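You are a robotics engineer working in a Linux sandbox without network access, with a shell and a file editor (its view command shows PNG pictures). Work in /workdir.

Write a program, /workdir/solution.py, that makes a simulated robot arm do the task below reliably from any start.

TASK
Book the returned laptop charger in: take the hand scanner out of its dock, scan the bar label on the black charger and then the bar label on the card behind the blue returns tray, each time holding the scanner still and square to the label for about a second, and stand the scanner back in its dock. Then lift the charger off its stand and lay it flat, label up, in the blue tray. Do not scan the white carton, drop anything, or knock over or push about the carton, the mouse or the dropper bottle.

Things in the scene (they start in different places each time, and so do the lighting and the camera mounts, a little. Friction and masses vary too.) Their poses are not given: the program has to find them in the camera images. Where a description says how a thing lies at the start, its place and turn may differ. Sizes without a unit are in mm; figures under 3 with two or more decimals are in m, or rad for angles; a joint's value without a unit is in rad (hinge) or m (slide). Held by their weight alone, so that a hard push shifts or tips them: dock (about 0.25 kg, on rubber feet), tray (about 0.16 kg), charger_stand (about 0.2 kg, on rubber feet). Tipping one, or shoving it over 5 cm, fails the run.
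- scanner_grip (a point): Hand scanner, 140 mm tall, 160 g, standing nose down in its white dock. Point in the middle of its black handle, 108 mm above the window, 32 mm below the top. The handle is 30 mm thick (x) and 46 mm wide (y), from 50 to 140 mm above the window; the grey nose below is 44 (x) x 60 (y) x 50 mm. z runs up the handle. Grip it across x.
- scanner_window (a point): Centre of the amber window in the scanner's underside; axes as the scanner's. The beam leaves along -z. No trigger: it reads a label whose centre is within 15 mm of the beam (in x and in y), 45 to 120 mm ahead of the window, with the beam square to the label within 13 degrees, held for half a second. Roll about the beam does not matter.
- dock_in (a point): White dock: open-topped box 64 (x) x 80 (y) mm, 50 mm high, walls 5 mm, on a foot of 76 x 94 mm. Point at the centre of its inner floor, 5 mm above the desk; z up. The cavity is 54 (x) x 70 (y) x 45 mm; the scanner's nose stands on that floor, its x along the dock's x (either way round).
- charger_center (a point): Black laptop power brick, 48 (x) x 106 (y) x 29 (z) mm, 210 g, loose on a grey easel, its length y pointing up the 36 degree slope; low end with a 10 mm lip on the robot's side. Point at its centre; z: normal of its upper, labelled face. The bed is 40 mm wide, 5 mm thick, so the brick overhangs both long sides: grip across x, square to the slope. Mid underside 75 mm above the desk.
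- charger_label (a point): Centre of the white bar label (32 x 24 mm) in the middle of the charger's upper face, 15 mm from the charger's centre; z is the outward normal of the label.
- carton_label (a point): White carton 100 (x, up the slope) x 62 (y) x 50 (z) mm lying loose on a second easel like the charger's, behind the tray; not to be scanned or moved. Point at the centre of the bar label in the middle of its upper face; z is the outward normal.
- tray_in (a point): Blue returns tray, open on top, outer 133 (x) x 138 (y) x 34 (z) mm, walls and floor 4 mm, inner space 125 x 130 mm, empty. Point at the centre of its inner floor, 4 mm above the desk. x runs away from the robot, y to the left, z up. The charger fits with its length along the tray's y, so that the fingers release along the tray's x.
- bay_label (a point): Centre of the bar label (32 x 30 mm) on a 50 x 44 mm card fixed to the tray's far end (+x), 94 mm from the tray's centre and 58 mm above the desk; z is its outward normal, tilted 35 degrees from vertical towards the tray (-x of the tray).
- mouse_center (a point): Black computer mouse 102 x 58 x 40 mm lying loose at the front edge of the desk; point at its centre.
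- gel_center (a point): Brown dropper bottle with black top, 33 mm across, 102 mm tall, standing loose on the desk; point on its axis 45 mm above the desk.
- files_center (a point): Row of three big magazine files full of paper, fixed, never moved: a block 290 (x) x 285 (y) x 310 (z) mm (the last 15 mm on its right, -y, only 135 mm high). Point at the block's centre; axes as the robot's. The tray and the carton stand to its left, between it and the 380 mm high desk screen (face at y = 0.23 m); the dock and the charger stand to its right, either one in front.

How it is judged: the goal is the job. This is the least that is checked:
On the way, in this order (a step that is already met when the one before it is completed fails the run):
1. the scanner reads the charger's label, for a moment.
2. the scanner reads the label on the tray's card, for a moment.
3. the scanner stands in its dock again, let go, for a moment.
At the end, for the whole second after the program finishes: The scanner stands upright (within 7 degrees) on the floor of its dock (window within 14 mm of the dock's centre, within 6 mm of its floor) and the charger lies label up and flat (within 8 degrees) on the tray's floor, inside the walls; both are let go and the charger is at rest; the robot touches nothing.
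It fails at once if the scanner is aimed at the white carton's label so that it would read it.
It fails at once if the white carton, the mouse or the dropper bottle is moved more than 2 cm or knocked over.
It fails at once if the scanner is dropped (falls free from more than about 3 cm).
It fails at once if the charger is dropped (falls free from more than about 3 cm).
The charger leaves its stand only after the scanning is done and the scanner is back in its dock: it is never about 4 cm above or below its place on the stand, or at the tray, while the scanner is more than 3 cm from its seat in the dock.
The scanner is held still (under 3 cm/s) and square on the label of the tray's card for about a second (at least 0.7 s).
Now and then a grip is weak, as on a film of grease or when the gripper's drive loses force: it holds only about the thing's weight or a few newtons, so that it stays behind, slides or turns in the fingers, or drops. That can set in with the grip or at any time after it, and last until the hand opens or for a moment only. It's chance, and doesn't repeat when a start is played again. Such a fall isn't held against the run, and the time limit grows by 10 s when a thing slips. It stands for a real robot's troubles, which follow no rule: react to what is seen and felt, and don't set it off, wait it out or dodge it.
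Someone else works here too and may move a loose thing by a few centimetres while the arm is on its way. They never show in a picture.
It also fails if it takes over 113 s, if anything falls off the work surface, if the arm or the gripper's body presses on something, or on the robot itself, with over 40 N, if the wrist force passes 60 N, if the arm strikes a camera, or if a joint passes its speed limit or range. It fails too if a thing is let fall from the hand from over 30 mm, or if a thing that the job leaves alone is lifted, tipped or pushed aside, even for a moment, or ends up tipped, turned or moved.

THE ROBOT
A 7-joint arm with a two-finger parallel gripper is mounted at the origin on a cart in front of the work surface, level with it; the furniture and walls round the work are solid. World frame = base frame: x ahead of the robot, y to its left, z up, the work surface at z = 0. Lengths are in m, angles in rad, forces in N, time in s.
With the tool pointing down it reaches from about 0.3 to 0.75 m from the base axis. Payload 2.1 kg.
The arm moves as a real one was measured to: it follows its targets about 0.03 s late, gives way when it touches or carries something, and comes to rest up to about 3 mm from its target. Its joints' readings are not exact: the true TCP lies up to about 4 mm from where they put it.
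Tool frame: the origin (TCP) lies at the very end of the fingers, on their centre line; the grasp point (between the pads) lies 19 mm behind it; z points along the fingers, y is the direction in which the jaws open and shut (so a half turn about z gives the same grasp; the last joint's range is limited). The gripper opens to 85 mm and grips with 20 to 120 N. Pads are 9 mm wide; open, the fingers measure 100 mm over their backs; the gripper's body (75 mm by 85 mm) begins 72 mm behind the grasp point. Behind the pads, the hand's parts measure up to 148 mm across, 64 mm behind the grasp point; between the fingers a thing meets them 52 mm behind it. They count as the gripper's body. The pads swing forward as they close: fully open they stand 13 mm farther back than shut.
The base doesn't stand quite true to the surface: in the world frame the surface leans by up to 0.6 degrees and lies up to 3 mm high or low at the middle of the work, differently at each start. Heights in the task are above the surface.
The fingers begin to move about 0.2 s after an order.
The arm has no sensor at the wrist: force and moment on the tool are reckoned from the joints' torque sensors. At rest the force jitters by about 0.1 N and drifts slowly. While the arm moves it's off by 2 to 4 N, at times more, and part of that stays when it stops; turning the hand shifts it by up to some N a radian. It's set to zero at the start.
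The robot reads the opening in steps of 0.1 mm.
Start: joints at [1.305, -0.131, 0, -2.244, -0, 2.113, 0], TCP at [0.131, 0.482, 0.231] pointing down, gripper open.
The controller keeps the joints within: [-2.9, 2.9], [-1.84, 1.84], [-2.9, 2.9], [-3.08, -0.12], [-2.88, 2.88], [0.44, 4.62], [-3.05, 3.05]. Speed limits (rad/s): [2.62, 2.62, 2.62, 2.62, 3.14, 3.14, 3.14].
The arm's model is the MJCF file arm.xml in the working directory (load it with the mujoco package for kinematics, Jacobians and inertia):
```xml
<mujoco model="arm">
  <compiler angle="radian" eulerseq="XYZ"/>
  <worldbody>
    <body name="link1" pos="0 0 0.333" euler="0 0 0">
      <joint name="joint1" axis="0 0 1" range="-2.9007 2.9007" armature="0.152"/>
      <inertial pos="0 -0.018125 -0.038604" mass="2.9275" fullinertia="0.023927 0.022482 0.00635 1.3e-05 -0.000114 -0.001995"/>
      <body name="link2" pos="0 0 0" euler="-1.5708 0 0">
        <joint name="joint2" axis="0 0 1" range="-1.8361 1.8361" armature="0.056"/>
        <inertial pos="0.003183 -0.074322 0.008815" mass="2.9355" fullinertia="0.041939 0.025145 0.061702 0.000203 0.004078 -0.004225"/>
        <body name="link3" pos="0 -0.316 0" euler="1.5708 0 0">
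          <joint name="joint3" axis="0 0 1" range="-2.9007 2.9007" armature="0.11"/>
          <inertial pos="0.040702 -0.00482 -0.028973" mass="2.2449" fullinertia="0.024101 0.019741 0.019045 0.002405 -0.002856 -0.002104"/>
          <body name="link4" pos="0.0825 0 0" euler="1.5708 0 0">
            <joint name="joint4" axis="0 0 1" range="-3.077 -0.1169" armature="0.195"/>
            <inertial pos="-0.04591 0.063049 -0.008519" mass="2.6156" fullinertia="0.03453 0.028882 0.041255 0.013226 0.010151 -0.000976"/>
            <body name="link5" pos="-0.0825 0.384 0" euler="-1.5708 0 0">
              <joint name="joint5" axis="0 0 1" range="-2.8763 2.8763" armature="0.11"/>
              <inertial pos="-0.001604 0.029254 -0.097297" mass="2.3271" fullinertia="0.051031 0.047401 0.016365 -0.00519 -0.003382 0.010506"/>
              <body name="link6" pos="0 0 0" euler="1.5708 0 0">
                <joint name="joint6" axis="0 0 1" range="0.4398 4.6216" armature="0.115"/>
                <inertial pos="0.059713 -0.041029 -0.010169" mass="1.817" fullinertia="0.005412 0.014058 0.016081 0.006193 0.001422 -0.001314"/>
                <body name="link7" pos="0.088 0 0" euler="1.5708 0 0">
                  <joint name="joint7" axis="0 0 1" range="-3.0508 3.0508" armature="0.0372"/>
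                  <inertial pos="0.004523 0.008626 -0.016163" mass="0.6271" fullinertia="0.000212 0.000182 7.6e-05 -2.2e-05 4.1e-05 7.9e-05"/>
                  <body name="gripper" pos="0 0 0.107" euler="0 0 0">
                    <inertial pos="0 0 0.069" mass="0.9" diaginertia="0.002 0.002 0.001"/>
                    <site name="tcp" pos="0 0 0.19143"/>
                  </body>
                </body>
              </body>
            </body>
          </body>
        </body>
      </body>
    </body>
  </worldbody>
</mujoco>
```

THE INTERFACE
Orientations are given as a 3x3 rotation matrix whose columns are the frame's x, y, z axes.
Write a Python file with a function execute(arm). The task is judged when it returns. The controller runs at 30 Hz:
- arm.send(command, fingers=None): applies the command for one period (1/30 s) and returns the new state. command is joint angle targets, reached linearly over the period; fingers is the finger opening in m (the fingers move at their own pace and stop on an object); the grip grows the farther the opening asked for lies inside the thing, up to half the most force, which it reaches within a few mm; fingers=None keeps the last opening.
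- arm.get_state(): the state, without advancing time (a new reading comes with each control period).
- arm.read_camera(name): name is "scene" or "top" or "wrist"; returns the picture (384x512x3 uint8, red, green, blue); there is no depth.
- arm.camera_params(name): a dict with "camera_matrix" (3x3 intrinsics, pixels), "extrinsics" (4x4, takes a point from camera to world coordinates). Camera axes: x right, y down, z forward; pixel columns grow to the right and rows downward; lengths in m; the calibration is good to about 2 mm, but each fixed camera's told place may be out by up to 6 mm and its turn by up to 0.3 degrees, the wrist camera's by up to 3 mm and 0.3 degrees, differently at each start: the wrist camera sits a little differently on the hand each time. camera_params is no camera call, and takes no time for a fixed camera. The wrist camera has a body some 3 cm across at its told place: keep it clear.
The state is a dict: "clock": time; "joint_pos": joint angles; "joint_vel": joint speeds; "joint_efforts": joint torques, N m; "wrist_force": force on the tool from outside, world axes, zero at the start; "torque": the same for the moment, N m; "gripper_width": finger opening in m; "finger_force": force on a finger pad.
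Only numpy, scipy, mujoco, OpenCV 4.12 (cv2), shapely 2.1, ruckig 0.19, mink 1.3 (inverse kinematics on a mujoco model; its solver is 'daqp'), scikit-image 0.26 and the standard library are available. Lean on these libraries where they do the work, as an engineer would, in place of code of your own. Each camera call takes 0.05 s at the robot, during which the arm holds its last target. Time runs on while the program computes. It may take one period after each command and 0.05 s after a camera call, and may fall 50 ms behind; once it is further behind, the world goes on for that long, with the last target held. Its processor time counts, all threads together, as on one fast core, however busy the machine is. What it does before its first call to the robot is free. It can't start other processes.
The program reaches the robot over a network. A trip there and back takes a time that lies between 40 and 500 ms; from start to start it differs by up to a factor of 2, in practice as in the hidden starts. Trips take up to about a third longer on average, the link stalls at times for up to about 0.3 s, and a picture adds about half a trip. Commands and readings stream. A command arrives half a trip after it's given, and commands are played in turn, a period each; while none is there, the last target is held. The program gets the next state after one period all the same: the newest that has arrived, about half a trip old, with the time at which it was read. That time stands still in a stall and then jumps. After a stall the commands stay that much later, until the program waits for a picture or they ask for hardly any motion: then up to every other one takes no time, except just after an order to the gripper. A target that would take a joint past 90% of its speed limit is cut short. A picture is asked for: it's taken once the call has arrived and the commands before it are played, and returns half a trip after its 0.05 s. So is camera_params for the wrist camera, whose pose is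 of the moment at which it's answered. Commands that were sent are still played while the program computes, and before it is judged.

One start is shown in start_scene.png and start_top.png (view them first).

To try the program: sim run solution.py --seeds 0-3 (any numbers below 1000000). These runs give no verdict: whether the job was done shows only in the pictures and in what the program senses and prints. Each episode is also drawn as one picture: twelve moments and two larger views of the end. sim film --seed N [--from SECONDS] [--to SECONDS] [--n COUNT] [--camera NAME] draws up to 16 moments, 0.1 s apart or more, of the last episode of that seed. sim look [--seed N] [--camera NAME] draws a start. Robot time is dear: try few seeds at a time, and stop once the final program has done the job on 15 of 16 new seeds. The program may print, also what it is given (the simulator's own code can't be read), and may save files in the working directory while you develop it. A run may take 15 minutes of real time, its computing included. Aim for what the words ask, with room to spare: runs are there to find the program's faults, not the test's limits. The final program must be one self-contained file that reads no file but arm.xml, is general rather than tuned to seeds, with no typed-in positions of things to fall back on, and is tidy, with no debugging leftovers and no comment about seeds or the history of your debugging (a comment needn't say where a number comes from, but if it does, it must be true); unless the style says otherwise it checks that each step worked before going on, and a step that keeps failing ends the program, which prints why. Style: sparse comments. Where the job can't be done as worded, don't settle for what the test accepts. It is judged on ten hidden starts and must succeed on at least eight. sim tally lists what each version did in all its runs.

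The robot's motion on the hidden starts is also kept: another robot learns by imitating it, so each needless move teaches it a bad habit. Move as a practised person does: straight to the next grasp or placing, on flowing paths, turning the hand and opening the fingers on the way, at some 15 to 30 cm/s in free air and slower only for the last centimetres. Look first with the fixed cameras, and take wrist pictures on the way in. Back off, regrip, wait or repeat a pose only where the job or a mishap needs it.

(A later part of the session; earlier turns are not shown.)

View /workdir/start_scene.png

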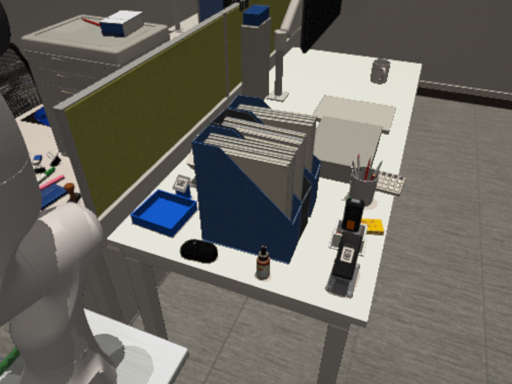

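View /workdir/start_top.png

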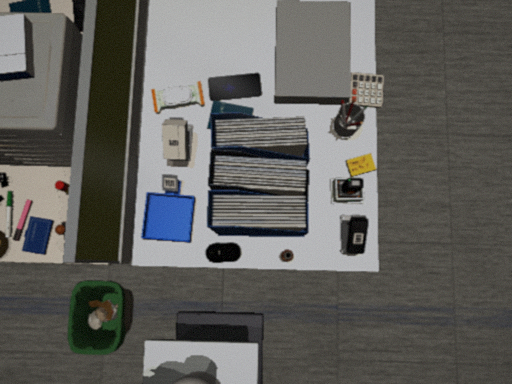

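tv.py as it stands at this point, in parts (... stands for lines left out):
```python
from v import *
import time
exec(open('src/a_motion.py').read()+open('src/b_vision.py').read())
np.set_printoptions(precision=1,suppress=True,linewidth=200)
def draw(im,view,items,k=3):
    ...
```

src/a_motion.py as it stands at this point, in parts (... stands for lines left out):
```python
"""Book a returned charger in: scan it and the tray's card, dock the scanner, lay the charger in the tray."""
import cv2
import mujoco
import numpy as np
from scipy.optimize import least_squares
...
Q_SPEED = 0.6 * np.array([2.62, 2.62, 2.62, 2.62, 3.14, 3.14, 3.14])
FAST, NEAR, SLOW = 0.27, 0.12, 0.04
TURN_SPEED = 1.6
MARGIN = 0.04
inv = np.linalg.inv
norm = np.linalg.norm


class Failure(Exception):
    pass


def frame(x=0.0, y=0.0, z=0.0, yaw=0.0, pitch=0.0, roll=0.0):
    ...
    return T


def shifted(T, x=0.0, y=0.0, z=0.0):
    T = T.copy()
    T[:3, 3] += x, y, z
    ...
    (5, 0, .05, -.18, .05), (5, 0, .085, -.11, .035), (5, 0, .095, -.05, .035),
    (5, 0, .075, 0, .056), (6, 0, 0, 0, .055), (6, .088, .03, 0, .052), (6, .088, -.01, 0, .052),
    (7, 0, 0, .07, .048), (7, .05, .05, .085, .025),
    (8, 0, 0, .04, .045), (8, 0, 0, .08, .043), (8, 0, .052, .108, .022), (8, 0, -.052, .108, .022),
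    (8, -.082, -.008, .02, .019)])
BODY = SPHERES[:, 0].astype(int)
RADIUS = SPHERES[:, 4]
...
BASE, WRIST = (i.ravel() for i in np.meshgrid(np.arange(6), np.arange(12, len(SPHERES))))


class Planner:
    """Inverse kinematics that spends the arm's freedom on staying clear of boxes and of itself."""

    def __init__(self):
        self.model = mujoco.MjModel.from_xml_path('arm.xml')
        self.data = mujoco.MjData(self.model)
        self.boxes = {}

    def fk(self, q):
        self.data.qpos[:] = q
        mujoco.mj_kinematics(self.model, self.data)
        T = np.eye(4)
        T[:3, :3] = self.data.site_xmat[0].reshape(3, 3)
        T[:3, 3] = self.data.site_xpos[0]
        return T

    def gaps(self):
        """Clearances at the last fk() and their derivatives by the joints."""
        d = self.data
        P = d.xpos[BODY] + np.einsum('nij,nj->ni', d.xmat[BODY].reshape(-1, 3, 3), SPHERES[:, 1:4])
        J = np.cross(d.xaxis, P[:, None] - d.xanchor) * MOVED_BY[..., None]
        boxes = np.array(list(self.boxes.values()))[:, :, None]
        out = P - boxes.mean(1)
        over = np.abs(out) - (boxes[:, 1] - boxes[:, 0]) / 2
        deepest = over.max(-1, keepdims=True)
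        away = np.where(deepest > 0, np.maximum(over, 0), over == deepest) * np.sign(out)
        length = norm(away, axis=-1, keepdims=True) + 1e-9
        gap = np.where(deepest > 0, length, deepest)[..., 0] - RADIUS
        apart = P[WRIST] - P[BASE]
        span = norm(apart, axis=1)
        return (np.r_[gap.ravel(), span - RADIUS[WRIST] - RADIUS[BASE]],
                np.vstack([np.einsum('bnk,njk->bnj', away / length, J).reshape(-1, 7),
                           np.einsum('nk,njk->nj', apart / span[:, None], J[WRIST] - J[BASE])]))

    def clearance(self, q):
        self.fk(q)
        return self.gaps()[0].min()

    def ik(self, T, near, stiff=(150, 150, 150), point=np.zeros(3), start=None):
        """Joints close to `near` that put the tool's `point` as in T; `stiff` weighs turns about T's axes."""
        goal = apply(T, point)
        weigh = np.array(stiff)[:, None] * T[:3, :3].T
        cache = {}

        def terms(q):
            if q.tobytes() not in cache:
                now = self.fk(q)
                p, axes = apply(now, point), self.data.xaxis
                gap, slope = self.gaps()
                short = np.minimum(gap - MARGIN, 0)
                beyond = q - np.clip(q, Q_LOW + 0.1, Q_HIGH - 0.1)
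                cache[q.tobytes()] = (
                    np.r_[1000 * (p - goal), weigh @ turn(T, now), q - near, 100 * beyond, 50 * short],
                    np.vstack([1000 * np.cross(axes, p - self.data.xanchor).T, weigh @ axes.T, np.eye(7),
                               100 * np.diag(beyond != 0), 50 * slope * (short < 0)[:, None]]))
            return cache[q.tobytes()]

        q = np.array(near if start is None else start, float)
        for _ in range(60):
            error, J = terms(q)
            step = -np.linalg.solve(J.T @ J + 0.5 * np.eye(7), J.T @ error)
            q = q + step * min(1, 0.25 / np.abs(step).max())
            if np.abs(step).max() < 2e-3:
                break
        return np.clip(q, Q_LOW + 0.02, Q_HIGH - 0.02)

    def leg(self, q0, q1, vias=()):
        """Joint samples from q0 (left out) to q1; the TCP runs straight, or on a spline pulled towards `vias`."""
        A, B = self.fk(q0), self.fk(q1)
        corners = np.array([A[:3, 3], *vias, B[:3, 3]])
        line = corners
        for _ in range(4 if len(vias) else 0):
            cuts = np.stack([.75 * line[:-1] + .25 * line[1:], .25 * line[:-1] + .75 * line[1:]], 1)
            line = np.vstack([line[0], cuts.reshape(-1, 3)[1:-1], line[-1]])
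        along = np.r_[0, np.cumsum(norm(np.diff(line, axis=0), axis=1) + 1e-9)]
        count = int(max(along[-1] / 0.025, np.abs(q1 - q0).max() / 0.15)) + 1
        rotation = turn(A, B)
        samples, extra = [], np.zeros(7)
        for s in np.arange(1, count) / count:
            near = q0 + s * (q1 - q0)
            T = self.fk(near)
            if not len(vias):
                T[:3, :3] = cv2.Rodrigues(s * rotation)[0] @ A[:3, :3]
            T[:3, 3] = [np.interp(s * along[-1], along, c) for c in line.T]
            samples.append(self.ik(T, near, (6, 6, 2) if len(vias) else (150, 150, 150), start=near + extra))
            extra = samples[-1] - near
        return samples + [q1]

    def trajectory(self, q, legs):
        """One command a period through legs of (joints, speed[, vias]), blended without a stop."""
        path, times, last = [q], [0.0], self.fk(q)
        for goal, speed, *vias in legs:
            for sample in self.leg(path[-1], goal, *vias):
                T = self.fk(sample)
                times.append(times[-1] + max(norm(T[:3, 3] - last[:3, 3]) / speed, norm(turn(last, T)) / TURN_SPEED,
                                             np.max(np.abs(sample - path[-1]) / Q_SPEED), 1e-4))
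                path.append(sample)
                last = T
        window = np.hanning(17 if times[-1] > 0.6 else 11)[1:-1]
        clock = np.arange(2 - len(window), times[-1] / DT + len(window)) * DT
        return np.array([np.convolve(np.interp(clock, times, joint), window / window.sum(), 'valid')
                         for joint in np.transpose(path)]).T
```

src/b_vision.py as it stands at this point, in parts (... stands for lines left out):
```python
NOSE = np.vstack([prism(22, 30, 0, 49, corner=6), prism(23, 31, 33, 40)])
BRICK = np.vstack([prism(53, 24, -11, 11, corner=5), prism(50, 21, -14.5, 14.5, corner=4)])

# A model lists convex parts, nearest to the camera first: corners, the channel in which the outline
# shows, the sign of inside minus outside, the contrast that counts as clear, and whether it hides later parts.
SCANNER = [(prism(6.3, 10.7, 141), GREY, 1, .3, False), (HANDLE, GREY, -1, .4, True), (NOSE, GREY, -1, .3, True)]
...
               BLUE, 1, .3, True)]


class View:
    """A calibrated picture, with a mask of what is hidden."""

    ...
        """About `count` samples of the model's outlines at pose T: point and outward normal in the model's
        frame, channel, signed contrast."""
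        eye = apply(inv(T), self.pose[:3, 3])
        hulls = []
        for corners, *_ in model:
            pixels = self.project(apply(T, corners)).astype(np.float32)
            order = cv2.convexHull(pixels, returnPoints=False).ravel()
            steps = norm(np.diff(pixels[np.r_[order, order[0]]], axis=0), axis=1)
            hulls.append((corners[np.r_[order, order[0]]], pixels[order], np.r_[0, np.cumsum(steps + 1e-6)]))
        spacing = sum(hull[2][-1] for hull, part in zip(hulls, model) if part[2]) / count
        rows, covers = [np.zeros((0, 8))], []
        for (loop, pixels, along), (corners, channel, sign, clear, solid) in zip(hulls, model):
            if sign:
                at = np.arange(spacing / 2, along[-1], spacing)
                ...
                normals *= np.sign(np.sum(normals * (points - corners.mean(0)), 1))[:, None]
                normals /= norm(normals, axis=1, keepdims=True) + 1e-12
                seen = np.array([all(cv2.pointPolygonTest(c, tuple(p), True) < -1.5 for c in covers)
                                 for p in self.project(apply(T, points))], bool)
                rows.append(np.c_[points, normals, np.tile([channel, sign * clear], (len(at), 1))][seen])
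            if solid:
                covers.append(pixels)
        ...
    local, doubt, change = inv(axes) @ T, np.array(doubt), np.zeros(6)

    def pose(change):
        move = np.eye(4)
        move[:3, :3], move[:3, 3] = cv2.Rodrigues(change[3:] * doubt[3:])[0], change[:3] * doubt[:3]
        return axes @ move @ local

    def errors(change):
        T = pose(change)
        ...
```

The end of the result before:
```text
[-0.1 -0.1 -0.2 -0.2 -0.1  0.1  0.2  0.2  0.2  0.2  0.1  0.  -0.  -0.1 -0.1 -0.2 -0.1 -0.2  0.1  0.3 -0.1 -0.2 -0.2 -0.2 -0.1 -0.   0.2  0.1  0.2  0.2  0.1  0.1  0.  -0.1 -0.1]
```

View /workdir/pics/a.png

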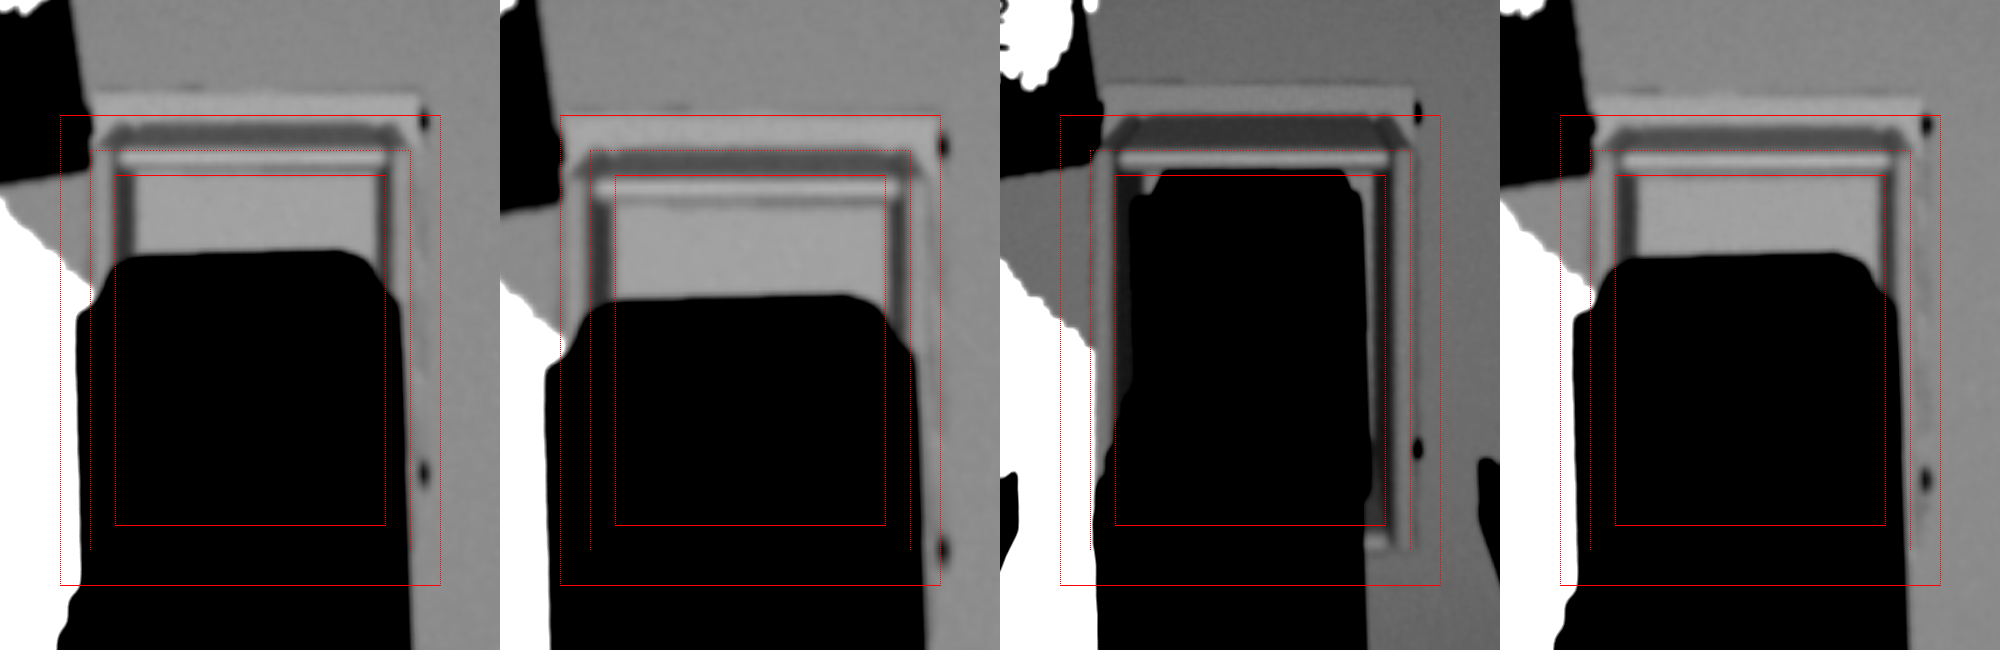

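```bash
cd /workdir; python - <<'E'
s=open('src/a_motion.py').read()
i=s.index('class Planner');
head=s[:i].replace('''(8, 0, 0, .04, .045), (8, 0, 0, .08, .043), (8, 0, .052, .108, .022), (8, 0, -.052, .108, .022),
    (8, -.082, -.008, .02, .019)])''','''(8, 0, 0, .03, .043), (8, 0, .005, .075, .039), (8, 0, -.005, .075, .039), (8, 0, .052, .108, .022),
    (8, 0, -.052, .108, .022), (8, -.082, -.008, .02, .019), (8, 0, .035, .175, .012), (8, 0, -.035, .175, .012)])''')
head=head[:head.index('BODY = ')]+'''BASE, WRIST = (i.ravel() for i in np.meshgrid(np.arange(6), np.arange(12, 24)))
TOOL_LENGTH = 0.19143
EXACT = (.0008, .0008, .0008, .005, .005, .005)
LOOSE = (.0008, .0008, .0008, .13, .13, .4)


'''
open('src/a_motion.py','w').write(head+'''class Planner:
    """Inverse kinematics that spends the arm's freedom on staying clear of boxes and of itself."""

    def __init__(self):
        self.model = mujoco.MjModel.from_xml_path('arm.xml')
        self.data = mujoco.MjData(self.model)
        self.boxes = {}
        self.carry()

    def carry(self, centres=(), radius=0.0):
        """Add spheres, centred in the tool frame, for what the hand holds."""
        self.spheres = np.vstack([SPHERES, *[(8, x, y, z + TOOL_LENGTH, radius) for x, y, z in centres]])

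    def fk(self, q):
        self.data.qpos[:] = q
        mujoco.mj_kinematics(self.model, self.data)
        T = np.eye(4)
        T[:3, :3] = self.data.site_xmat[0].reshape(3, 3)
        T[:3, 3] = self.data.site_xpos[0]
        return T

    def gaps(self):
        """Clearances at the last fk() and their derivatives by the joints."""
        d, body, radius = self.data, self.spheres[:, 0].astype(int), self.spheres[:, 4]
        P = d.xpos[body] + np.einsum('nij,nj->ni', d.xmat[body].reshape(-1, 3, 3), self.spheres[:, 1:4])
        J = np.cross(d.xaxis, P[:, None] - d.xanchor) * (body[:, None] > np.arange(7))[..., None]
        boxes = np.array(list(self.boxes.values()))[:, :, None]
        out = P - boxes.mean(1)
        over = np.abs(out) - (boxes[:, 1] - boxes[:, 0]) / 2
        deepest = over.max(-1, keepdims=True)
        away = np.where(deepest > 0, np.maximum(over, 0), over == deepest) * np.sign(out)
        length = norm(away, axis=-1, keepdims=True) + 1e-9
        gap = np.where(deepest > 0, length, deepest)[..., 0] - radius
        apart = P[WRIST] - P[BASE]
        distance = norm(apart, axis=1)
        return (np.r_[gap.ravel(), distance - radius[WRIST] - radius[BASE]],
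                np.vstack([np.einsum('bnk,njk->bnj', away / length, J).reshape(-1, 7),
                           np.einsum('nk,njk->nj', apart / distance[:, None], J[WRIST] - J[BASE])]))

    def clearance(self, q):
        self.fk(q)
        return self.gaps()[0].min()

    def solve(self, T, near, give, point, q):
        goal, axes = apply(T, point), np.kron(np.eye(2), T[:3, :3].T)
        weight = 0.8 / np.array(give)
        for _ in range(60):
            now, d = self.fk(q), self.data
            p = apply(now, point)
            miss = axes @ np.r_[p - goal, turn(T, now)]
            gap, slope = self.gaps()
            close = gap < MARGIN
            beyond = q - np.clip(q, Q_LOW + 0.1, Q_HIGH - 0.1)
            error = np.r_[weight * miss, q - near, 100 * beyond, 50 * (gap[close] - MARGIN)]
            J = np.vstack([weight[:, None] * (axes @ np.c_[np.cross(d.xaxis, p - d.xanchor), d.xaxis].T),
                           np.eye(7), 100 * np.diag(beyond != 0), 50 * slope[close]])
            step = -np.linalg.solve(J.T @ J + np.eye(7), J.T @ error)
            q = q + step * min(1, 0.25 / np.abs(step).max())
            if np.abs(step).max() < 2e-3:
                break
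        return np.clip(q, Q_LOW + 0.02, Q_HIGH - 0.02), miss

    def ik(self, T, near, give=EXACT, point=np.zeros(3)):
        """Joints close to `near` that put the tool at T. To gain clearance its `point` may shift along, and
        turn about, T's axes by up to `give`."""
        q, miss = self.solve(T, near, give, point, np.array(near, float))
        if np.any(np.abs(miss) > give):
            miss = np.clip(miss, -np.array(give), give)
            T = T @ frame(*point) @ motion(miss) @ frame(*-point)
            q, miss = self.solve(T, near, EXACT, point, q)
            if norm(miss[:3]) > 0.003 or norm(miss[3:]) > 0.04:
                raise Mishap(f'the hand cannot reach {T[:3, 3].round(3)}')
        return q

    def leg(self, q0, q1, vias=None):
        """Joint samples from q0 (left out) to q1. The TCP runs straight or, given `vias`, round those corners
        with the hand free to lean."""
        A, B = self.fk(q0), self.fk(q1)
        corners = np.array([A[:3, 3], *(vias or ()), B[:3, 3]])
        line, t = [corners[0]], np.linspace(0, 1, 12)[:, None]
        for i in range(1, len(corners) - 1):
            arms = corners[[i - 1, i + 1]] - corners[i]
            shares = [1 if i == 1 else 0.5, 1 if i == len(corners) - 2 else 0.5]
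            arms *= np.minimum(shares, ROUNDING / (norm(arms, axis=1) + 1e-9))[:, None]
            line.extend(corners[i] + (1 - t) ** 2 * arms[0] + t ** 2 * arms[1])
        line = np.array(line + [corners[-1]])
        along = np.r_[0, np.cumsum(norm(np.diff(line, axis=0), axis=1) + 1e-9)]
        count = int(max(along[-1] / 0.025, np.abs(q1 - q0).max() / 0.15)) + 1
        samples, extra = [], np.zeros(7)
        for s in np.arange(1, count) / count:
            near = q0 + s * (q1 - q0)
            T = self.fk(near)
            if vias is None:
                T[:3, :3] = cv2.Rodrigues(s * turn(A, B))[0] @ A[:3, :3]
            T[:3, 3] = [np.interp(s * along[-1], along, c) for c in line.T]
            samples.append(self.solve(T, near, EXACT if vias is None else LOOSE, np.zeros(3), near + extra)[0])
            extra = samples[-1] - near
        return samples + [q1]

    def trajectory(self, q, legs):
        """One command a period through legs of (joints, speed[, vias]), blended without a stop."""
        path, times, last = [q], [0.0], self.fk(q)
        for goal, speed, *vias in legs:
            for sample in self.leg(path[-1], goal, *vias):
                T = self.fk(sample)
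                times.append(times[-1] + max(norm(T[:3, 3] - last[:3, 3]) / speed, norm(turn(last, T)) / TURN_SPEED,
                                             np.max(np.abs(sample - path[-1]) / Q_SPEED), 1e-4))
                path.append(sample)
                last = T
        window = np.hanning(17 if times[-1] > 0.6 else 11)[1:-1]
        clock = np.arange(2 - len(window), times[-1] / DT + len(window)) * DT
        return np.array([np.convolve(np.interp(clock, times, joint), window / window.sum(), 'valid')
                         for joint in np.transpose(path)]).T
''')
s=open('src/a_motion.py').read()
s=s.replace('''class Failure(Exception):
    pass
''','''class Mishap(Exception):
    """A step went wrong and may be tried again."""


class Failure(Exception):
    """The job cannot go on."""
''').replace("MARGIN = 0.04\n","MARGIN = 0.04\nROUNDING = 0.14\n").replace('''def shifted(''','''def motion(twist):
    T = np.eye(4)
    T[:3, :3], T[:3, 3] = cv2.Rodrigues(twist[3:])[0], twist[:3]
    return T


def shifted(''')
open('src/a_motion.py','w').write(s)

s=open('src/b_vision.py').read()
s=s.replace('''        move = np.eye(4)
        move[:3, :3], move[:3, 3] = cv2.Rodrigues(change[3:] * doubt[3:])[0], change[:3] * doubt[:3]
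        return axes @ move @ local
''','''        return axes @ motion(change * doubt) @ local
''')
a=s.index('# A model lists');b=s.index('class View')
s=s[:a]+'''

class Part(NamedTuple):
    """A convex part of a model; models list the parts nearest to the camera first."""
    corners: np.ndarray
    contrast: float  # inside minus outside, in log units, that counts as a clear outline; 0: outline not used
    channel: int = GREY
    solid: bool = True
    facing: np.ndarray = None  # normal of a face that shows from one side only


def walls(hx, hy, low, high, outward, contrast):
    corners = prism(hx, hy, low, high)
    return [Part(corners[corners @ n > 0], contrast, facing=outward * n) for n in np.r_[np.eye(3)[:2], -np.eye(3)[:2]]]


SCANNER = [Part(prism(6.3, 10.7, 141), .3, solid=False), Part(HANDLE, -.4), Part(NOSE, -.3)]
DOCKED = SCANNER[:2] + [Part(prism(23, 31, 37, 40), -.3)]
DOCK = [*walls(32, 40, 5, 50, 1, -.04), *walls(27, 35, 5, 50, -1, -.04), Part(prism(32, 40, 5, 50), 0),
        Part(prism(38, 47, 5), .04)]
CHARGER = [Part(prism(16.3, 12.3, 15), .5, solid=False, facing=np.array([0, 0, 1])), Part(BRICK, -.4)]
TRAY = [Part(apply(CARD, prism(15, 16, 0)), .2, solid=False), Part(apply(CARD, prism(22, 25, 0)), 0),
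        Part(prism(66.5, 69, 0, 34), .4, BLUE)]
FILE_FRONT = [Part(np.array([(0, 123, 0), (0, -123, 0), (0, -123, 140), (0, 53, 305), (0, 123, 305)]) / 1000, .3, BLUE)]


'''+s[b:]
s=s.replace('''        hulls = []
        for corners, *_ in model:''','''        model = [part for part in model if part.facing is None or part.facing @ (eye - part.corners[0]) > 0]
        hulls = []
        for corners, *_ in model:''').replace("if part[2])","if part.contrast)").replace("(corners, channel, sign, clear, solid)","(corners, contrast, channel, solid, _)").replace("            if sign:","            if contrast:").replace("[channel, sign * clear]","[channel, contrast]")
s=s.replace("for p in self.project(apply(T, points))], bool)","for p in self.project(apply(T, points))], bool)")
open('src/b_vision.py','w').write(s)
s=open('src/a_motion.py').read()
open('src/a_motion.py','w').write(s.replace('import cv2\n','from typing import NamedTuple\n\nimport cv2\n'))
E
cat > src/c_job.py <<'E'


# ---------------------------------------------------------------- the job

SCREEN_Y = 0.23
DOWN = frame(roll=np.pi)
HALF_TURN = frame(yaw=np.pi)
SCANNER_GRIP = frame(z=0.089, yaw=np.pi / 2) @ DOWN
CHARGER_GRIP = frame(z=-0.0075) @ DOWN
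CHARGER_LABEL = frame(z=0.015)
SCAN_RANGE = 0.08
CARRY_HEIGHT = 0.185
SCAN_GIVE = (.001, .001, .008, .05, .05, .35)
TRIES = 4


class Bump(Mishap):
    pass


class Lost(Mishap):
    pass


def level(T, z=None):
    """T's place and heading, stood level."""
    return frame(T[0, 3], T[1, 3], T[2, 3] if z is None else z, np.arctan2(T[1, 0], T[0, 0]))


def distance(A, B):
    return norm(A[:3, 3] - B[:3, 3])


def posture(T):
    """A plain elbow-up posture that turns the hand about as in T, to start the inverse kinematics from."""
    bearing = np.arctan2(T[1, 3], T[0, 3])
    twist = (bearing - np.arctan2(T[1, 0], T[0, 0]) + np.pi + 0.3) % (2 * np.pi) - np.pi - 0.3
    return np.array([bearing, 0, 0, -2.3, 0, 2.3 + 0.8 * tilt_of(T @ DOWN), max(twist, -2.9)])


class Job:
    def __init__(self, arm):
        self.arm, self.plan = arm, Planner()
        self.state = arm.get_state()
        self.q = np.array(self.state['joint_pos'])
        self.held = self.model = self.width = None
        self.fixed = {name: arm.camera_params(name) for name in ('top', 'scene')}
        wrist = arm.camera_params('wrist')
        self.lens, self.mount = wrist['camera_matrix'], inv(self.tool()) @ wrist['extrinsics']

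    def say(self, text):
        print(f"{self.state['clock']:5.1f} s: {text}")

    # ------------------------------------------------------------ moving

    def tool(self):
        return self.plan.fk(self.state['joint_pos'])

    def send(self, q, fingers=None):
        self.q = q
        self.state = self.arm.send(q, fingers)

    def move(self, *legs, fingers=None, closing=False, limit=25):
        """Follow the legs, braking if the hand meets something or loses what it holds."""
        path = self.plan.trajectory(self.q, legs)
        if min(map(self.plan.clearance, path[::4])) < min(-0.004, self.plan.clearance(self.q) - 0.002):
            raise Mishap('no room for the arm on that path')
        rest = np.array(self.state['wrist_force'])
        for i, q in enumerate(path):
            self.send(q, 0.0 if closing and i >= len(path) - 6 else fingers)
            if norm(self.state['wrist_force'] - rest) > limit:
                touched = np.array(self.state['joint_pos'])
                for q in np.linspace(self.q, touched, 4 + int(np.max(np.abs(self.q - touched) / Q_SPEED) / DT))[1:]:
                    self.send(q)
                raise Bump('the hand met something')
            if self.held is not None and self.state['gripper_width'] < self.width - 0.012:
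                for ahead in np.cumsum(np.linspace(1, 0, 9)[1:]):
                    self.send(np.array([np.interp(i + ahead, np.arange(len(path)), joint) for joint in path.T]))
                raise Lost('it slipped out of the fingers')

    def wait(self, periods, fingers=None):
        for _ in range(periods):
            self.send(self.q, fingers)

    def grip(self, model, pose, thickness):
        widths = []
        while len(widths) < 45 and not (len(widths) > 3 and np.ptp(widths[-3:]) < 3e-4
                                        and (self.state['finger_force'] > 30 or widths[-1] < 0.003)):
            self.wait(1, 0.0)
            widths.append(self.state['gripper_width'])
        if abs(widths[-1] - thickness) > 0.006 or self.state['finger_force'] < 30:
            self.say(f"poor grip: {widths[-1] * 1000:.0f} mm, {self.state['finger_force']:.0f} N")
            raise Mishap('the grip did not take')
        self.model, self.width = model, widths[-1]
        self.hold(inv(self.tool()) @ pose)

    def hold(self, held):
        self.held = held
        if self.model is SCANNER:
            self.plan.carry(apply(held, np.array([(0, -.01, .02), (0, .01, .02), (0, 0, .06)])), 0.027)
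        else:
            self.plan.carry(apply(held, np.array([(-.03, 0, 0), (0, 0, 0), (.03, 0, 0)])), 0.026)

    def let_go(self, opening):
        self.held = None
        self.plan.carry()
        self.wait(8, opening)

    def round_front(self, goal, height):
        """Corners that take the TCP to `goal` past the front of the files, if they are in the way."""
        here, there = self.plan.fk(self.q)[:3, 3], goal[:3, 3]
        low, high = self.plan.boxes['files']
        gates = sorted([here[1], there[1]])
        if gates[0] > high[1] + 0.05 or gates[1] < low[1] - 0.05:
            return []
        gates = np.clip([here[1], there[1]], low[1] - 0.09, high[1] + 0.11)
        return [(low[0] - 0.085, y, height) for y in gates]

    # ------------------------------------------------------------ seeing

    def fixed_view(self, name):
        image = self.arm.read_camera(name)
        self.state = self.arm.get_state()
        return View(image, self.fixed[name]['camera_matrix'], self.fixed[name]['extrinsics'])

    def wrist_view(self):
        """A wrist picture with the hand masked; also measures how the thing held sits in the fingers."""
        image = self.arm.read_camera('wrist')
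        self.state = self.arm.get_state()
        tool = self.tool()
        view = View(image, self.lens, tool @ self.mount)
        hide_hand(view, tool, self.state['gripper_width'])
        if self.held is not None:
            T, pads = tool @ self.held, tool @ frame(z=-0.015)
            T, quality = refine([view], self.model, T, pads, (.01, .003, .01, .01, .1, .02))
            if quality < 0.8:
                poses = grid(T, pads, span(.021, .003), (0,), np.arange(-.005, .05, .005), pitch=span(.8, .04))
                other = refine([view], self.model, search([view], self.model, T, poses, .002), pads,
                               (.01, .003, .02, .01, .1, .02))
                T, quality = max((T, quality), other, key=lambda fit: fit[1])
            self.say(f'in hand {quality:.2f} {(inv(tool) @ T - self.held)[:3, 3].round(4)} {turn(self.held, inv(tool) @ T).round(3)}')  # DEBUG
            if quality < 0.4:
                raise Lost('it is not to be seen in the fingers')
            self.hold(inv(tool) @ T)
            for part in self.model[1:]:
                view.hide(apply(T, part.corners))
        return view

    def find(self, view, model, T, name, step=0.004, least=0.55):
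        """The thing last seen at T, which may have been moved since."""
        found, quality = locate([view], model, T, 0.056, 0.056, 0.3, step)
        self.say(f'{name} {quality:.2f} {found[:3, 3].round(4)} {(found - T)[:3, 3].round(4)} {turn(T, found).round(3)}')  # DEBUG
        if quality < least:
            raise Mishap(f'the {name} is not to be seen')
        return found

    def survey(self):
        top, scene = self.fixed_view('top'), self.fixed_view('scene')
        front, quality = locate([top, scene], FILE_FRONT, frame(0.5, -0.15), 0.15, 0.2, 0, 0.012, 0.001)
        if quality < 0.3:
            raise Mishap('the files are not to be seen')
        x, y = front[0, 3] + 0.13, front[1, 3]
        self.plan.boxes = {'files': [(x - .145, y - .1275, -1), (x + .145, y + .1425, .31)],
                           'low files': [(x - .145, y - .1425, -1), (x + .145, y, .135)],
                           'screen': [(x - .24, SCREEN_Y, -1), (x + 1, SCREEN_Y + .1, .38)]}
        poses = []
        for name, model, T, half_y, step in (
                ('tray', TRAY, frame(x - 0.1, (y + .1425 + SCREEN_Y) / 2), 0.06, 0.008),
                ('scanner', DOCKED, frame(x - 0.07, y - 0.25) @ SEAT, 0.08, 0.004),
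                ('charger', CHARGER, frame(x - 0.07, y - 0.25, 0.075, 0, -SLOPE) @ frame(z=0.0145), 0.09, 0.006)):
            T, quality = locate([top], model, T, 0.15, half_y, 0.5, step, 0.001)
            self.say(f'{name} {quality:.2f} {T[:3, 3].round(4)} {turn(np.eye(4), T).round(3)}')  # DEBUG
            if quality < 0.55:
                raise Mishap(f'the {name} is not to be seen')
            poses.append(T)
        self.tray, self.scanner, self.charger = poses
        self.dock = self.scanner @ inv(SEAT)

    # ------------------------------------------------------------ the scanner

    def take_scanner(self):
        for _ in range(3):
            above = shifted(level(self.scanner) @ SCANNER_GRIP, z=0.1)
            vias = self.round_front(above, 0.28)
            if vias:
                self.move((self.plan.ik(above, posture(above)), FAST, vias), fingers=0.068)
            else:
                self.move((self.plan.ik(above, self.q), NEAR), fingers=0.068)
            view, before = self.wrist_view(), self.scanner
            self.scanner = self.find(view, DOCKED, before, 'scanner', 0.003)
            if distance(before, self.scanner) < 0.03:
                break
        for part in DOCKED[1:]:
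            view.hide(apply(self.scanner, part.corners))
        self.dock = level(self.scanner) @ inv(SEAT)
        dock, quality = locate([view], DOCK, self.dock, 0.004, 0.004, 0.1, 0.002, 0.0005)
        self.say(f'dock {quality:.2f} {(dock - self.dock)[:3, 3].round(4)} {turn(self.dock, dock).round(3)}')  # DEBUG
        if quality > 0.35:
            self.dock = level(dock, self.dock[2, 3])
        grip = level(self.scanner) @ SCANNER_GRIP
        self.q_dock = self.plan.ik(grip, self.q, (.0008, .0008, .0008, .005, .04, .005), np.array([0, 0, -.019]))
        grip = self.plan.fk(self.q_dock)
        self.move((self.plan.ik(shifted(grip, z=0.065), self.q), NEAR),
                  (self.plan.ik(shifted(grip, z=0.012), self.q_dock), NEAR), (self.q_dock, 1.5 * SLOW),
                  closing=True, limit=15)
        self.grip(SCANNER, self.scanner, 0.029)

    def aim(self, label, near, roll):
        """Joints that hold the scanner square on the label."""
        T = label @ frame(z=SCAN_RANGE, yaw=roll) @ inv(self.held)
        return self.plan.ik(T, near, SCAN_GIVE, apply(self.held, np.array([0, 0, -SCAN_RANGE])))

    def go_to_label(self, label):
        near = posture(label @ SCANNER_GRIP)
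        goal = self.aim(label, near, 0)
        T, here, legs = self.plan.fk(goal), self.plan.fk(self.q), []
        vias = self.round_front(T, CARRY_HEIGHT + self.held[2, 3])
        if (here @ self.held)[2, 3] < 0.06:
            legs = [(self.plan.ik(shifted(here, z=0.08), self.q), 1.3 * NEAR)]
            vias = [(*here[:2, 3], min(T[2, 3] + 0.25 * distance(here, T), 0.31)), *vias]
        self.move(*legs, (goal, FAST, vias))

    def scan(self, name):
        """Hold the scanner on a label until pictures about a second apart both show it on target."""
        model, mark = {'charger': (CHARGER, CHARGER_LABEL), 'tray': (TRAY, CARD)}[name]
        self.go_to_label(getattr(self, name) @ mark)
        since = None
        for _ in range(9):
            setattr(self, name, self.find(self.wrist_view(), model, getattr(self, name), name, 0.005))
            seen = inv(self.tool() @ self.held) @ getattr(self, name) @ mark
            self.say(f'label at {seen[:3, 3].round(4)} {np.degrees(tilt_of(seen)):.1f}')  # DEBUG
            allowed = 0.006 if since is None else 0.009
            if norm(seen[:2, 3]) > allowed or abs(seen[2, 3] + SCAN_RANGE) > 0.018 or tilt_of(seen) > 0.12:
                since = None
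                roll = -np.arctan2(seen[1, 0], seen[0, 0])
                self.move((self.aim(getattr(self, name) @ mark, self.q, roll), NEAR))
            elif since is None:
                since = self.state['clock']
                self.wait(14)
            elif self.state['clock'] - since > 0.75:
                return
        raise Mishap(f"the scanner would not settle on the {name}'s label")

    def dock_scanner(self):
        seat = self.dock @ SEAT
        look = shifted(seat, x=-0.045, z=CARRY_HEIGHT - 0.015) @ inv(self.held)
        self.move((self.plan.ik(look, self.q_dock, LOOSE), FAST, self.round_front(look, CARRY_HEIGHT + self.held[2, 3])))
        self.dock = self.find_dock(self.wrist_view())
        seat = self.dock @ SEAT
        goal = self.plan.ik(shifted(seat, z=-0.001) @ inv(self.held), self.q_dock)
        over, inside, nearly = (self.plan.ik(shifted(self.plan.fk(goal), z=z), goal) for z in (0.062, 0.038, 0.012))
        corner = shifted(self.plan.fk(over), z=0.06)[:3, 3]
        try:
            self.move((over, 0.6 * FAST, [corner]), (inside, SLOW), (nearly, 2 * SLOW), (goal, SLOW), limit=11)
        except Bump:
            if (self.tool() @ self.held)[2, 3] > seat[2, 3] + 0.01:
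                raise
        held = self.held
        self.let_go(0.068)
        self.scanner, quality = refine([self.wrist_view()], DOCKED, self.tool() @ held, level_axes(seat),
                                       (.005, .005, .005, .05, .05, .05))
        self.say(f'docked {quality:.2f} {(self.scanner - seat)[:3, 3].round(4)} {np.degrees(tilt_of(self.scanner)):.1f}')  # DEBUG
        if quality < 0.5 or distance(self.scanner, seat) > 0.012 or tilt_of(self.scanner) > 0.1:
            raise Mishap('the scanner does not stand in its dock')

    def find_dock(self, view):
        """The dock's edges are faint, so it counts as moved only if another place fits clearly better."""
        stayed, fit = refine([view], DOCK, self.dock, level_axes(self.dock), (.003, .003, .001, .003, .003, .03))
        moved, other = locate([view], DOCK, self.dock, 0.05, 0.05, 0.25, 0.0025, 0.001)
        self.say(f'dock {fit:.2f} {(stayed - self.dock)[:3, 3].round(4)} {turn(self.dock, stayed).round(3)} / {other:.2f} {(moved - self.dock)[:3, 3].round(4)}')  # DEBUG
        if max(fit, other) < 0.25:
            raise Mishap('the dock is not to be seen')
        return level(moved if other > fit + 0.1 else stayed, self.dock[2, 3])

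    # ------------------------------------------------------------ the charger

    def cheapest(self, options):
        """Of (pose, near, give) options, the joints that are soonest reached with room to spare."""
        costs = []
        for T, near, give in options:
            try:
                q = self.plan.ik(T, near, give)
            except Mishap:
                continue
            costs.append((np.abs(q - self.q).max() + 400 * max(0, 0.022 - self.plan.clearance(q)), list(q)))
        if not costs:
            raise Mishap('out of reach')
        return np.array(min(costs)[1])

    def take_charger(self):
        give = (.014, .0008, .0008, .02, .1, .005)
        legs, here = [], self.plan.fk(self.q)
        if here[2, 3] < 0.16:
            legs = [(self.plan.ik(shifted(here, z=0.165 - here[2, 3]), self.q), 1.3 * NEAR)]
        grips = [self.charger @ flip @ CHARGER_GRIP for flip in (np.eye(4), HALF_TURN)]
        x, y = self.scanner[:2, 3]
        standing = [(x - .019, y - .026, 0), (x + .019, y + .026, .145)]
        self.plan.boxes['scanner'] = standing
        goal = self.cheapest([(T, posture(T), give) for T in grips])
        flip = np.eye(4) if self.plan.fk(goal)[2, 0] > 0 else HALF_TURN
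        del self.plan.boxes['scanner']
        for _ in range(3):
            look = shifted(self.plan.fk(goal) @ frame(z=-0.05), z=0.06)
            vias = [(*here[:2, 3], 0.22)] if legs else self.round_front(look, 0.28)
            self.move(*legs, (self.plan.ik(look, goal, LOOSE), FAST, vias), fingers=0.074)
            before, legs = self.charger, []
            self.charger = self.find(self.wrist_view(), CHARGER, before, 'charger')
            self.plan.boxes['scanner'] = standing
            goal = self.plan.ik(self.charger @ flip @ CHARGER_GRIP, goal, give)
            if distance(before, self.charger) < 0.03:
                break
        over, nearly = (self.plan.ik(self.plan.fk(goal) @ frame(z=-z), goal) for z in (0.04, 0.012))
        self.move((over, NEAR), (nearly, NEAR), (goal, 1.5 * SLOW), closing=True, limit=15)
        self.grip(CHARGER, self.charger, 0.047)

    def laying(self):
        """Joints that lay the charger in the tray, whichever way round suits the arm."""
        poses = [level(self.tray) @ frame(z=0.0175, yaw=yaw) @ inv(self.held) for yaw in (np.pi / 2, -np.pi / 2)]
        return self.cheapest([(T, posture(T), (.006, .01, .0008, .02, .02, .05)) for T in poses])

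    def lay_charger(self):
        here = self.plan.fk(self.q)
        look = shifted(self.plan.fk(goal := self.laying()), z=0.12)
        legs, vias = [], []
        if here[1, 3] < self.plan.boxes['files'][1][1]:
            clear = here @ frame(z=-0.02)
            legs = [(self.plan.ik(clear, self.q), NEAR), (self.plan.ik(shifted(clear, z=0.05), self.q, LOOSE), FAST)]
            vias = [(*clear[:2, 3], 0.39), (*look[:2, 3], 0.39)]
        self.move(*legs, (self.plan.ik(look, goal), FAST, vias))
        self.tray = self.find(self.wrist_view(), TRAY, self.tray, 'tray', 0.005)
        goal = self.laying()
        over, nearly = (self.plan.ik(shifted(self.plan.fk(goal), z=z), goal) for z in (0.06, 0.015))
        try:
            self.move((over, 1.3 * NEAR, []), (nearly, 0.8 * NEAR), (goal, SLOW), limit=10)
        except Bump:
            if (inv(self.tray) @ self.tool() @ self.held)[2, 3] > 0.03:
                raise
        held = self.held
        self.let_go(0.072)
        T = self.tool() @ held
        self.charger, quality = refine([self.wrist_view()], CHARGER, T, level_axes(T), (.005, .005, .005, .1, .1, .1))
        placed = inv(self.tray) @ self.charger
        self.say(f'laid {quality:.2f} {placed[:3, 3].round(4)} {np.degrees(tilt_of(placed)):.1f}')  # DEBUG
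        if quality < 0.5 or placed[2, 3] > 0.027 or tilt_of(placed) > 0.12 or np.abs(placed[:2, 3]).max() > 0.04:
            raise Mishap('the charger does not lie flat in the tray')
        self.move((self.plan.ik(shifted(self.plan.fk(self.q), z=0.09), self.q), 1.5 * NEAR))

    def run(self):
        self.survey()
        self.take_scanner()
        self.scan('charger')
        self.scan('tray')
        self.dock_scanner()
        self.take_charger()
        self.lay_charger()


def execute(arm):
    cv2.setNumThreads(1)
    job = Job(arm)
    try:
        job.run()
        job.say('done')
    except (Failure, Mishap) as reason:
        job.say(f'stopped: {reason}')
E
cat > build.sh <<'E'
cat src/a_motion.py src/b_vision.py src/c_job.py > full.py
cat full.py src/log.py > dev.py
grep -v '# DEBUG' full.py > solution.py
E
sh build.sh; sed -i 's/SCANNER,S0/DOCKED,S0/' tw.py; OMP_NUM_THREADS=1 python tw.py | grep -v '^C'
cat > dry.py <<'E'
import sys,time
exec(open('full.py').read())
np.set_printoptions(precision=3,suppress=True,linewidth=200)
class Arm:
    def __init__(s): s.q=np.array([1.305,-.131,0,-2.244,0,2.113,0]);s.t=0;s.w=.085;s.log=[]
    def get_state(s): return dict(clock=s.t,joint_pos=s.q,wrist_force=np.zeros(3),gripper_width=s.w,finger_force=60)
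    def send(s,q,f=None):
        s.q=q;s.t+=DT;j=s.job
        if f is not None:s.w=f or s.thick
        T=j.plan.fk(q);g=j.plan.gaps()[0];n=len(j.plan.spheres);k=g.argmin()
        low=1
        if j.held is not None: pts=apply(T@j.held,np.vstack([p.corners for p in j.model]))
        else: pts=apply(T,prism(5,1000*s.w/2+8,0,-30))
        # clearance of carried thing / fingers to the charger and scanner
        other=1
        if s.phase in('take_s','scan_c','scan_t','dock'):
            l=apply(inv(j.charger),pts);other=norm(np.maximum(np.abs(l)-[.053,.024,.0145],0),axis=1).min()
        elif s.phase=='lay':
            l=apply(inv(j.scanner)@frame(),pts)-[0,0,.07];other=norm(np.maximum(np.abs(l)-[.015,.023,.07],0),axis=1).min()
        s.log.append((s.phase,q,T[:3,3],g.min(),(list(j.plan.boxes)[k//n],k%n) if k<n*len(j.plan.boxes) else 'self',other));return s.get_state()
    def camera_params(s,n): return dict(camera_matrix=np.eye(3),extrinsics=np.eye(4))
def trial(seed,lay=None):
    r=np.random.default_rng(seed);U=r.uniform;a=Arm();j=a.job=Job(a);j.say=lambda t:0
    x,y=.582,-.158
    j.plan.boxes = {'files': [(x - .145, y - .1275, -1), (x + .145, y + .1425, .31)],'low files': [(x - .145, y - .1425, -1), (x + .145, y, .135)],'screen': [(x - .24, SCREEN_Y, -1), (x + 1, SCREEN_Y + .1, .38)]}
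    if r.random()<.5: dx,cx=U(.57,.6),U(.41,.455)
    else: dx=U(.415,.445);cx=U(dx+.11,.59)
    j.scanner=frame(dx,U(-.42,-.38),.005,U(-.37,.37));j.dock=j.scanner@inv(SEAT)
    j.charger=frame(cx,U(-.455,-.38),.0867,U(-.37,.37),-SLOPE);j.tray=frame(U(.43,.52),U(.085,.125),0,U(-.15,.15))
    j.wrist_view=lambda:(setattr(a,'t',a.t+.4),setattr(j,'state',a.get_state()),type('V',(),dict(hide=lambda *k:0))())[2];j.find=lambda v,m,T,*k:T;j.find_dock=lambda v:j.dock
    globals()['locate']=lambda v,m,T,*k:(T,1);globals()['refine']=lambda v,m,T,*k:(T,1)
    err='';t0=time.time()
    try:
        for a.phase,a.thick,f in[('take_s',.029,j.take_scanner),('scan_c',0,lambda:j.scan('charger')),('scan_t',0,lambda:j.scan('tray')),('dock',0,j.dock_scanner),('take_c',.047,j.take_charger),('lay',0,j.lay_charger)]: f()
    except Mishap as e: err='%s: %s'%(a.phase,e)
    Q=np.array([l[1] for l in a.log]);w=min(a.log,key=lambda l:l[3]);o=min(a.log,key=lambda l:l[5]);acc=np.abs(np.diff(Q,2,axis=0)).max(1)*900
    yaw=lambda T:np.degrees(np.arctan2(T[1,0],T[0,0]))
    print(seed,'t%.0f'%a.t,'D',j.dock[:2,3],'%.0f'%yaw(j.dock),'C %.3f'%cx,'gap %.3f'%w[3],w[0],w[4],'other %.3f'%o[5],o[0],'acc %.1f'%acc.max(),a.log[acc.argmax()][0],'travel %.1f'%np.abs(np.diff(Q,axis=0)).sum(),'cpu %.1f'%(time.time()-t0),err)
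    return a
if __name__=='__main__':
    for s in range(int(sys.argv[1]),int(sys.argv[2])):trial(s)
E
OMP_NUM_THREADS=1 python dry.py 0 40
```

```text
S [ 588.  -395.1    3.7] ypr [11.2 -0.2 -0. ] 0.89 0.052
D [ 587.4 -396.5    1. ] ypr [ 9.  -0.2  0. ] 0.65 0.099
S [ 588.1 -395.7    6.8] ypr [10.7 -0.2 -0.1] 0.88 0.042
D [ 587.8 -397.3    4.4] ypr [ 9.3 -0.2 -0.1] 0.80 0.062
H [ 0.9 -0.6 -1.3] ypr [-0.5 -0.2 -0.5] 0.97 0.030
D [ 588.6 -396.7    0.6] ypr [8.8 0.  0. ] 0.77 0.096
H [ 0.7 -0.6 -1.2] ypr [-0.5 -1.1 -0.5] 0.57 0.030
D [ 591.  -392.7    1.8] ypr [ 8.8 -0.   0. ] 0.63 0.093
H [ 0.7 -0.7 -1.8] ypr [-0.4 -0.2 -0.5] 0.86 0.031
T [474.2  94.4   3.6] ypr [ 3.1 -0.   0. ] 0.98 0.053
H [ 0.9 -0.6 -1.3] ypr [-0.5 -0.2 -0.5] 0.96 0.032
D [ 588.1 -396.     0.5] ypr [ 8.8 -0.   0. ] 0.68 0.097
H [ 0.6 -0.6 -1.9] ypr [-0.5 -0.1 -0.6] 0.96 0.032
D [ 590.9 -396.7   -0.8] ypr [ 8.4 -0.  -0. ] 0.71 0.074
0 [ 408.6 -386.7   78.1] ypr [ 14.  -35.9  -0.9] 0.9525790092272636
4 [ 424.  -389.8   85.4] ypr [ 12.4 -37.8   3.8] 0.5735132694244385
10 [ 424.9 -392.1   88.2] ypr [ 12.4 -36.7  -0.6] 0.9440668106079102
0 t32 D [ 0.423 -0.419] 13 C 0.535 gap 0.013 take_c ('files', np.int64(13)) other 0.033 dock acc 9.6 lay travel 44.1 cpu 0.4 
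1 t32 D [ 0.444 -0.382] -8 C 0.559 gap 0.018 take_s ('screen', np.int64(21)) other 0.037 dock acc 9.6 take_s travel 44.7 cpu 0.4 
2 t32 D [ 0.579 -0.416] 4 C 0.447 gap 0.017 take_s ('screen', np.int64(21)) other 0.039 take_s acc 16.6 lay travel 47.9 cpu 0.4 
3 t34 D [ 0.577 -0.397] -17 C 0.446 gap 0.007 lay ('screen', np.int64(12)) other 0.039 take_s acc 11.5 lay travel 51.4 cpu 0.4 
4 t32 D [ 0.43  -0.417] 5 C 0.589 gap 0.015 take_s ('screen', np.int64(21)) other 0.066 dock acc 9.3 take_s travel 46.9 cpu 0.4 
5 t31 D [ 0.439 -0.409] -19 C 0.570 gap 0.006 take_c ('files', np.int64(13)) other 0.046 dock acc 10.1 lay travel 44.0 cpu 0.4 
6 t32 D [ 0.425 -0.405] 21 C 0.555 gap 0.013 take_s ('screen', np.int64(21)) other 0.044 dock acc 9.4 take_s travel 46.4 cpu 0.4 
7 t22 D [ 0.442 -0.411] -8 C 0.581 gap 0.006 scan_t ('files', np.int64(27)) other 0.052 dock acc 9.5 take_s travel 32.1 cpu 0.2 take_c: no room for the arm on that path
8 t33 D [ 0.6   -0.388] 16 C 0.424 gap 0.015 take_s ('screen', np.int64(21)) other 0.047 scan_c acc 9.7 take_s travel 48.2 cpu 0.3 
9 t31 D [ 0.424 -0.389] 9 C 0.568 gap 0.014 take_s ('screen', np.int64(21)) other 0.054 dock acc 10.7 lay travel 41.5 cpu 0.3 
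10 t32 D [ 0.421 -0.414] 1 C 0.580 gap 0.017 take_s ('screen', np.int64(21)) other 0.068 dock acc 9.7 take_s travel 41.5 cpu 0.4 
11 t26 D [ 0.585 -0.419] -15 C 0.437 gap 0.017 take_c ('files', np.int64(22)) other 0.048 dock acc 13.7 take_c travel 41.2 cpu 0.4 lay: no room for the arm on that path
12 t34 D [ 0.598 -0.413] -6 C 0.419 gap 0.005 lay ('screen', np.int64(12)) other 0.049 scan_c acc 11.5 lay travel 52.5 cpu 0.4 
13 t21 D [ 0.441 -0.41 ] -18 C 0.583 gap 0.015 scan_t ('files', np.int64(27)) other 0.058 dock acc 9.5 take_s travel 29.4 cpu 0.2 take_c: no room for the arm on that path
14 t32 D [ 0.426 -0.386] 6 C 0.574 gap 0.015 take_s ('screen', np.int64(21)) other 0.059 dock acc 9.6 lay travel 41.5 cpu 0.3 
15 t32 D [ 0.439 -0.418] 3 C 0.563 gap 0.013 lay ('screen', np.int64(12)) other 0.038 dock acc 9.8 take_s travel 44.9 cpu 0.4 
16 t32 D [ 0.428 -0.406] 5 C 0.543 gap 0.016 take_s ('screen', np.int64(21)) other 0.034 scan_c acc 9.9 lay travel 41.8 cpu 0.3 
17 t31 D [ 0.42  -0.405] -12 C 0.563 gap 0.007 take_c ('files', np.int64(13)) other 0.057 dock acc 9.5 take_s travel 45.9 cpu 0.4 
18 t34 D [ 0.592 -0.417] 20 C 0.423 gap 0.014 take_s ('screen', np.int64(21)) other 0.048 scan_c acc 17.3 lay travel 50.5 cpu 0.4 
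19 t33 D [ 0.598 -0.418] -8 C 0.422 gap 0.016 lay ('files', np.int64(23)) other 0.049 dock acc 13.8 lay travel 47.7 cpu 0.4 
20 t34 D [ 0.584 -0.399] -4 C 0.415 gap 0.018 take_s ('screen', np.int64(21)) other 0.050 scan_c acc 9.7 take_s travel 56.9 cpu 0.4 
21 t22 D [ 0.433 -0.416] 6 C 0.576 gap 0.012 scan_t ('files', np.int64(27)) other 0.056 dock acc 9.2 take_s travel 31.5 cpu 0.2 take_c: no room for the arm on that path
22 t32 D [ 0.576 -0.394] -2 C 0.414 gap 0.017 take_s ('screen', np.int64(21)) other 0.049 dock acc 9.7 take_s travel 47.1 cpu 0.4 
23 t22 D [ 0.434 -0.415] 7 C 0.550 gap 0.011 scan_t ('files', np.int64(27)) other 0.032 dock acc 9.3 take_s travel 30.8 cpu 0.3 take_c: no room for the arm on that path
24 t33 D [ 0.582 -0.4  ] 3 C 0.436 gap 0.009 lay ('screen', np.int64(12)) other 0.049 dock acc 10.4 lay travel 49.8 cpu 0.4 
25 t33 D [ 0.57  -0.405] -21 C 0.420 gap 0.019 take_s ('screen', np.int64(21)) other 0.047 scan_c acc 9.5 take_s travel 50.4 cpu 0.4 
26 t33 D [ 0.577 -0.391] 13 C 0.413 gap 0.013 lay ('screen', np.int64(12)) other 0.048 scan_c acc 10.2 lay travel 48.2 cpu 0.4 
27 t33 D [ 0.424 -0.407] 18 C 0.541 gap 0.004 lay ('screen', np.int64(12)) other 0.032 dock acc 11.5 lay travel 56.0 cpu 0.4 
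28 t32 D [ 0.442 -0.419] -19 C 0.581 gap 0.019 take_s ('screen', np.int64(21)) other 0.050 dock acc 9.4 take_s travel 40.5 cpu 0.3 
29 t33 D [ 0.585 -0.409] -16 C 0.433 gap 0.019 take_s ('screen', np.int64(21)) other 0.049 scan_c acc 9.4 take_s travel 47.5 cpu 0.4 
30 t33 D [ 0.583 -0.396] 12 C 0.414 gap 0.015 lay ('screen', np.int64(12)) other 0.049 dock acc 10.0 take_s travel 48.1 cpu 0.4 
31 t22 D [ 0.417 -0.401] 8 C 0.569 gap 0.014 scan_t ('files', np.int64(27)) other 0.074 dock acc 9.9 take_s travel 31.6 cpu 0.2 take_c: no room for the arm on that path
32 t33 D [ 0.587 -0.407] 8 C 0.427 gap 0.017 take_s ('screen', np.int64(21)) other 0.048 dock acc 9.9 take_s travel 49.5 cpu 0.4 
33 t33 D [ 0.587 -0.41 ] 4 C 0.451 gap 0.017 take_s ('screen', np.int64(21)) other 0.044 take_s acc 9.8 take_s travel 49.8 cpu 0.4 
34 t33 D [ 0.596 -0.394] -1 C 0.421 gap 0.018 take_s ('screen', np.int64(21)) other 0.049 dock acc 9.8 take_s travel 47.0 cpu 0.3 
35 t33 D [ 0.584 -0.382] -17 C 0.452 gap 0.019 take_s ('screen', np.int64(21)) other 0.050 scan_c acc 9.5 take_s travel 45.8 cpu 0.4 
36 t33 D [ 0.582 -0.404] 8 C 0.450 gap 0.016 take_s ('screen', np.int64(21)) other 0.038 take_s acc 12.3 lay travel 48.3 cpu 0.4 
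37 t32 D [ 0.435 -0.392] -8 C 0.548 gap 0.007 lay ('screen', np.int64(12)) other 0.033 dock acc 10.7 lay travel 44.4 cpu 0.3 
38 t34 D [ 0.577 -0.395] 18 C 0.442 gap 0.014 take_s ('screen', np.int64(21)) other 0.049 scan_c acc 10.7 lay travel 51.9 cpu 0.4 
39 t22 D [ 0.431 -0.408] 3 C 0.548 gap 0.011 scan_t ('files', np.int64(27)) other 0.032 dock acc 9.8 take_s travel 30.4 cpu 0.2 take_c: no room for the arm on that path
```

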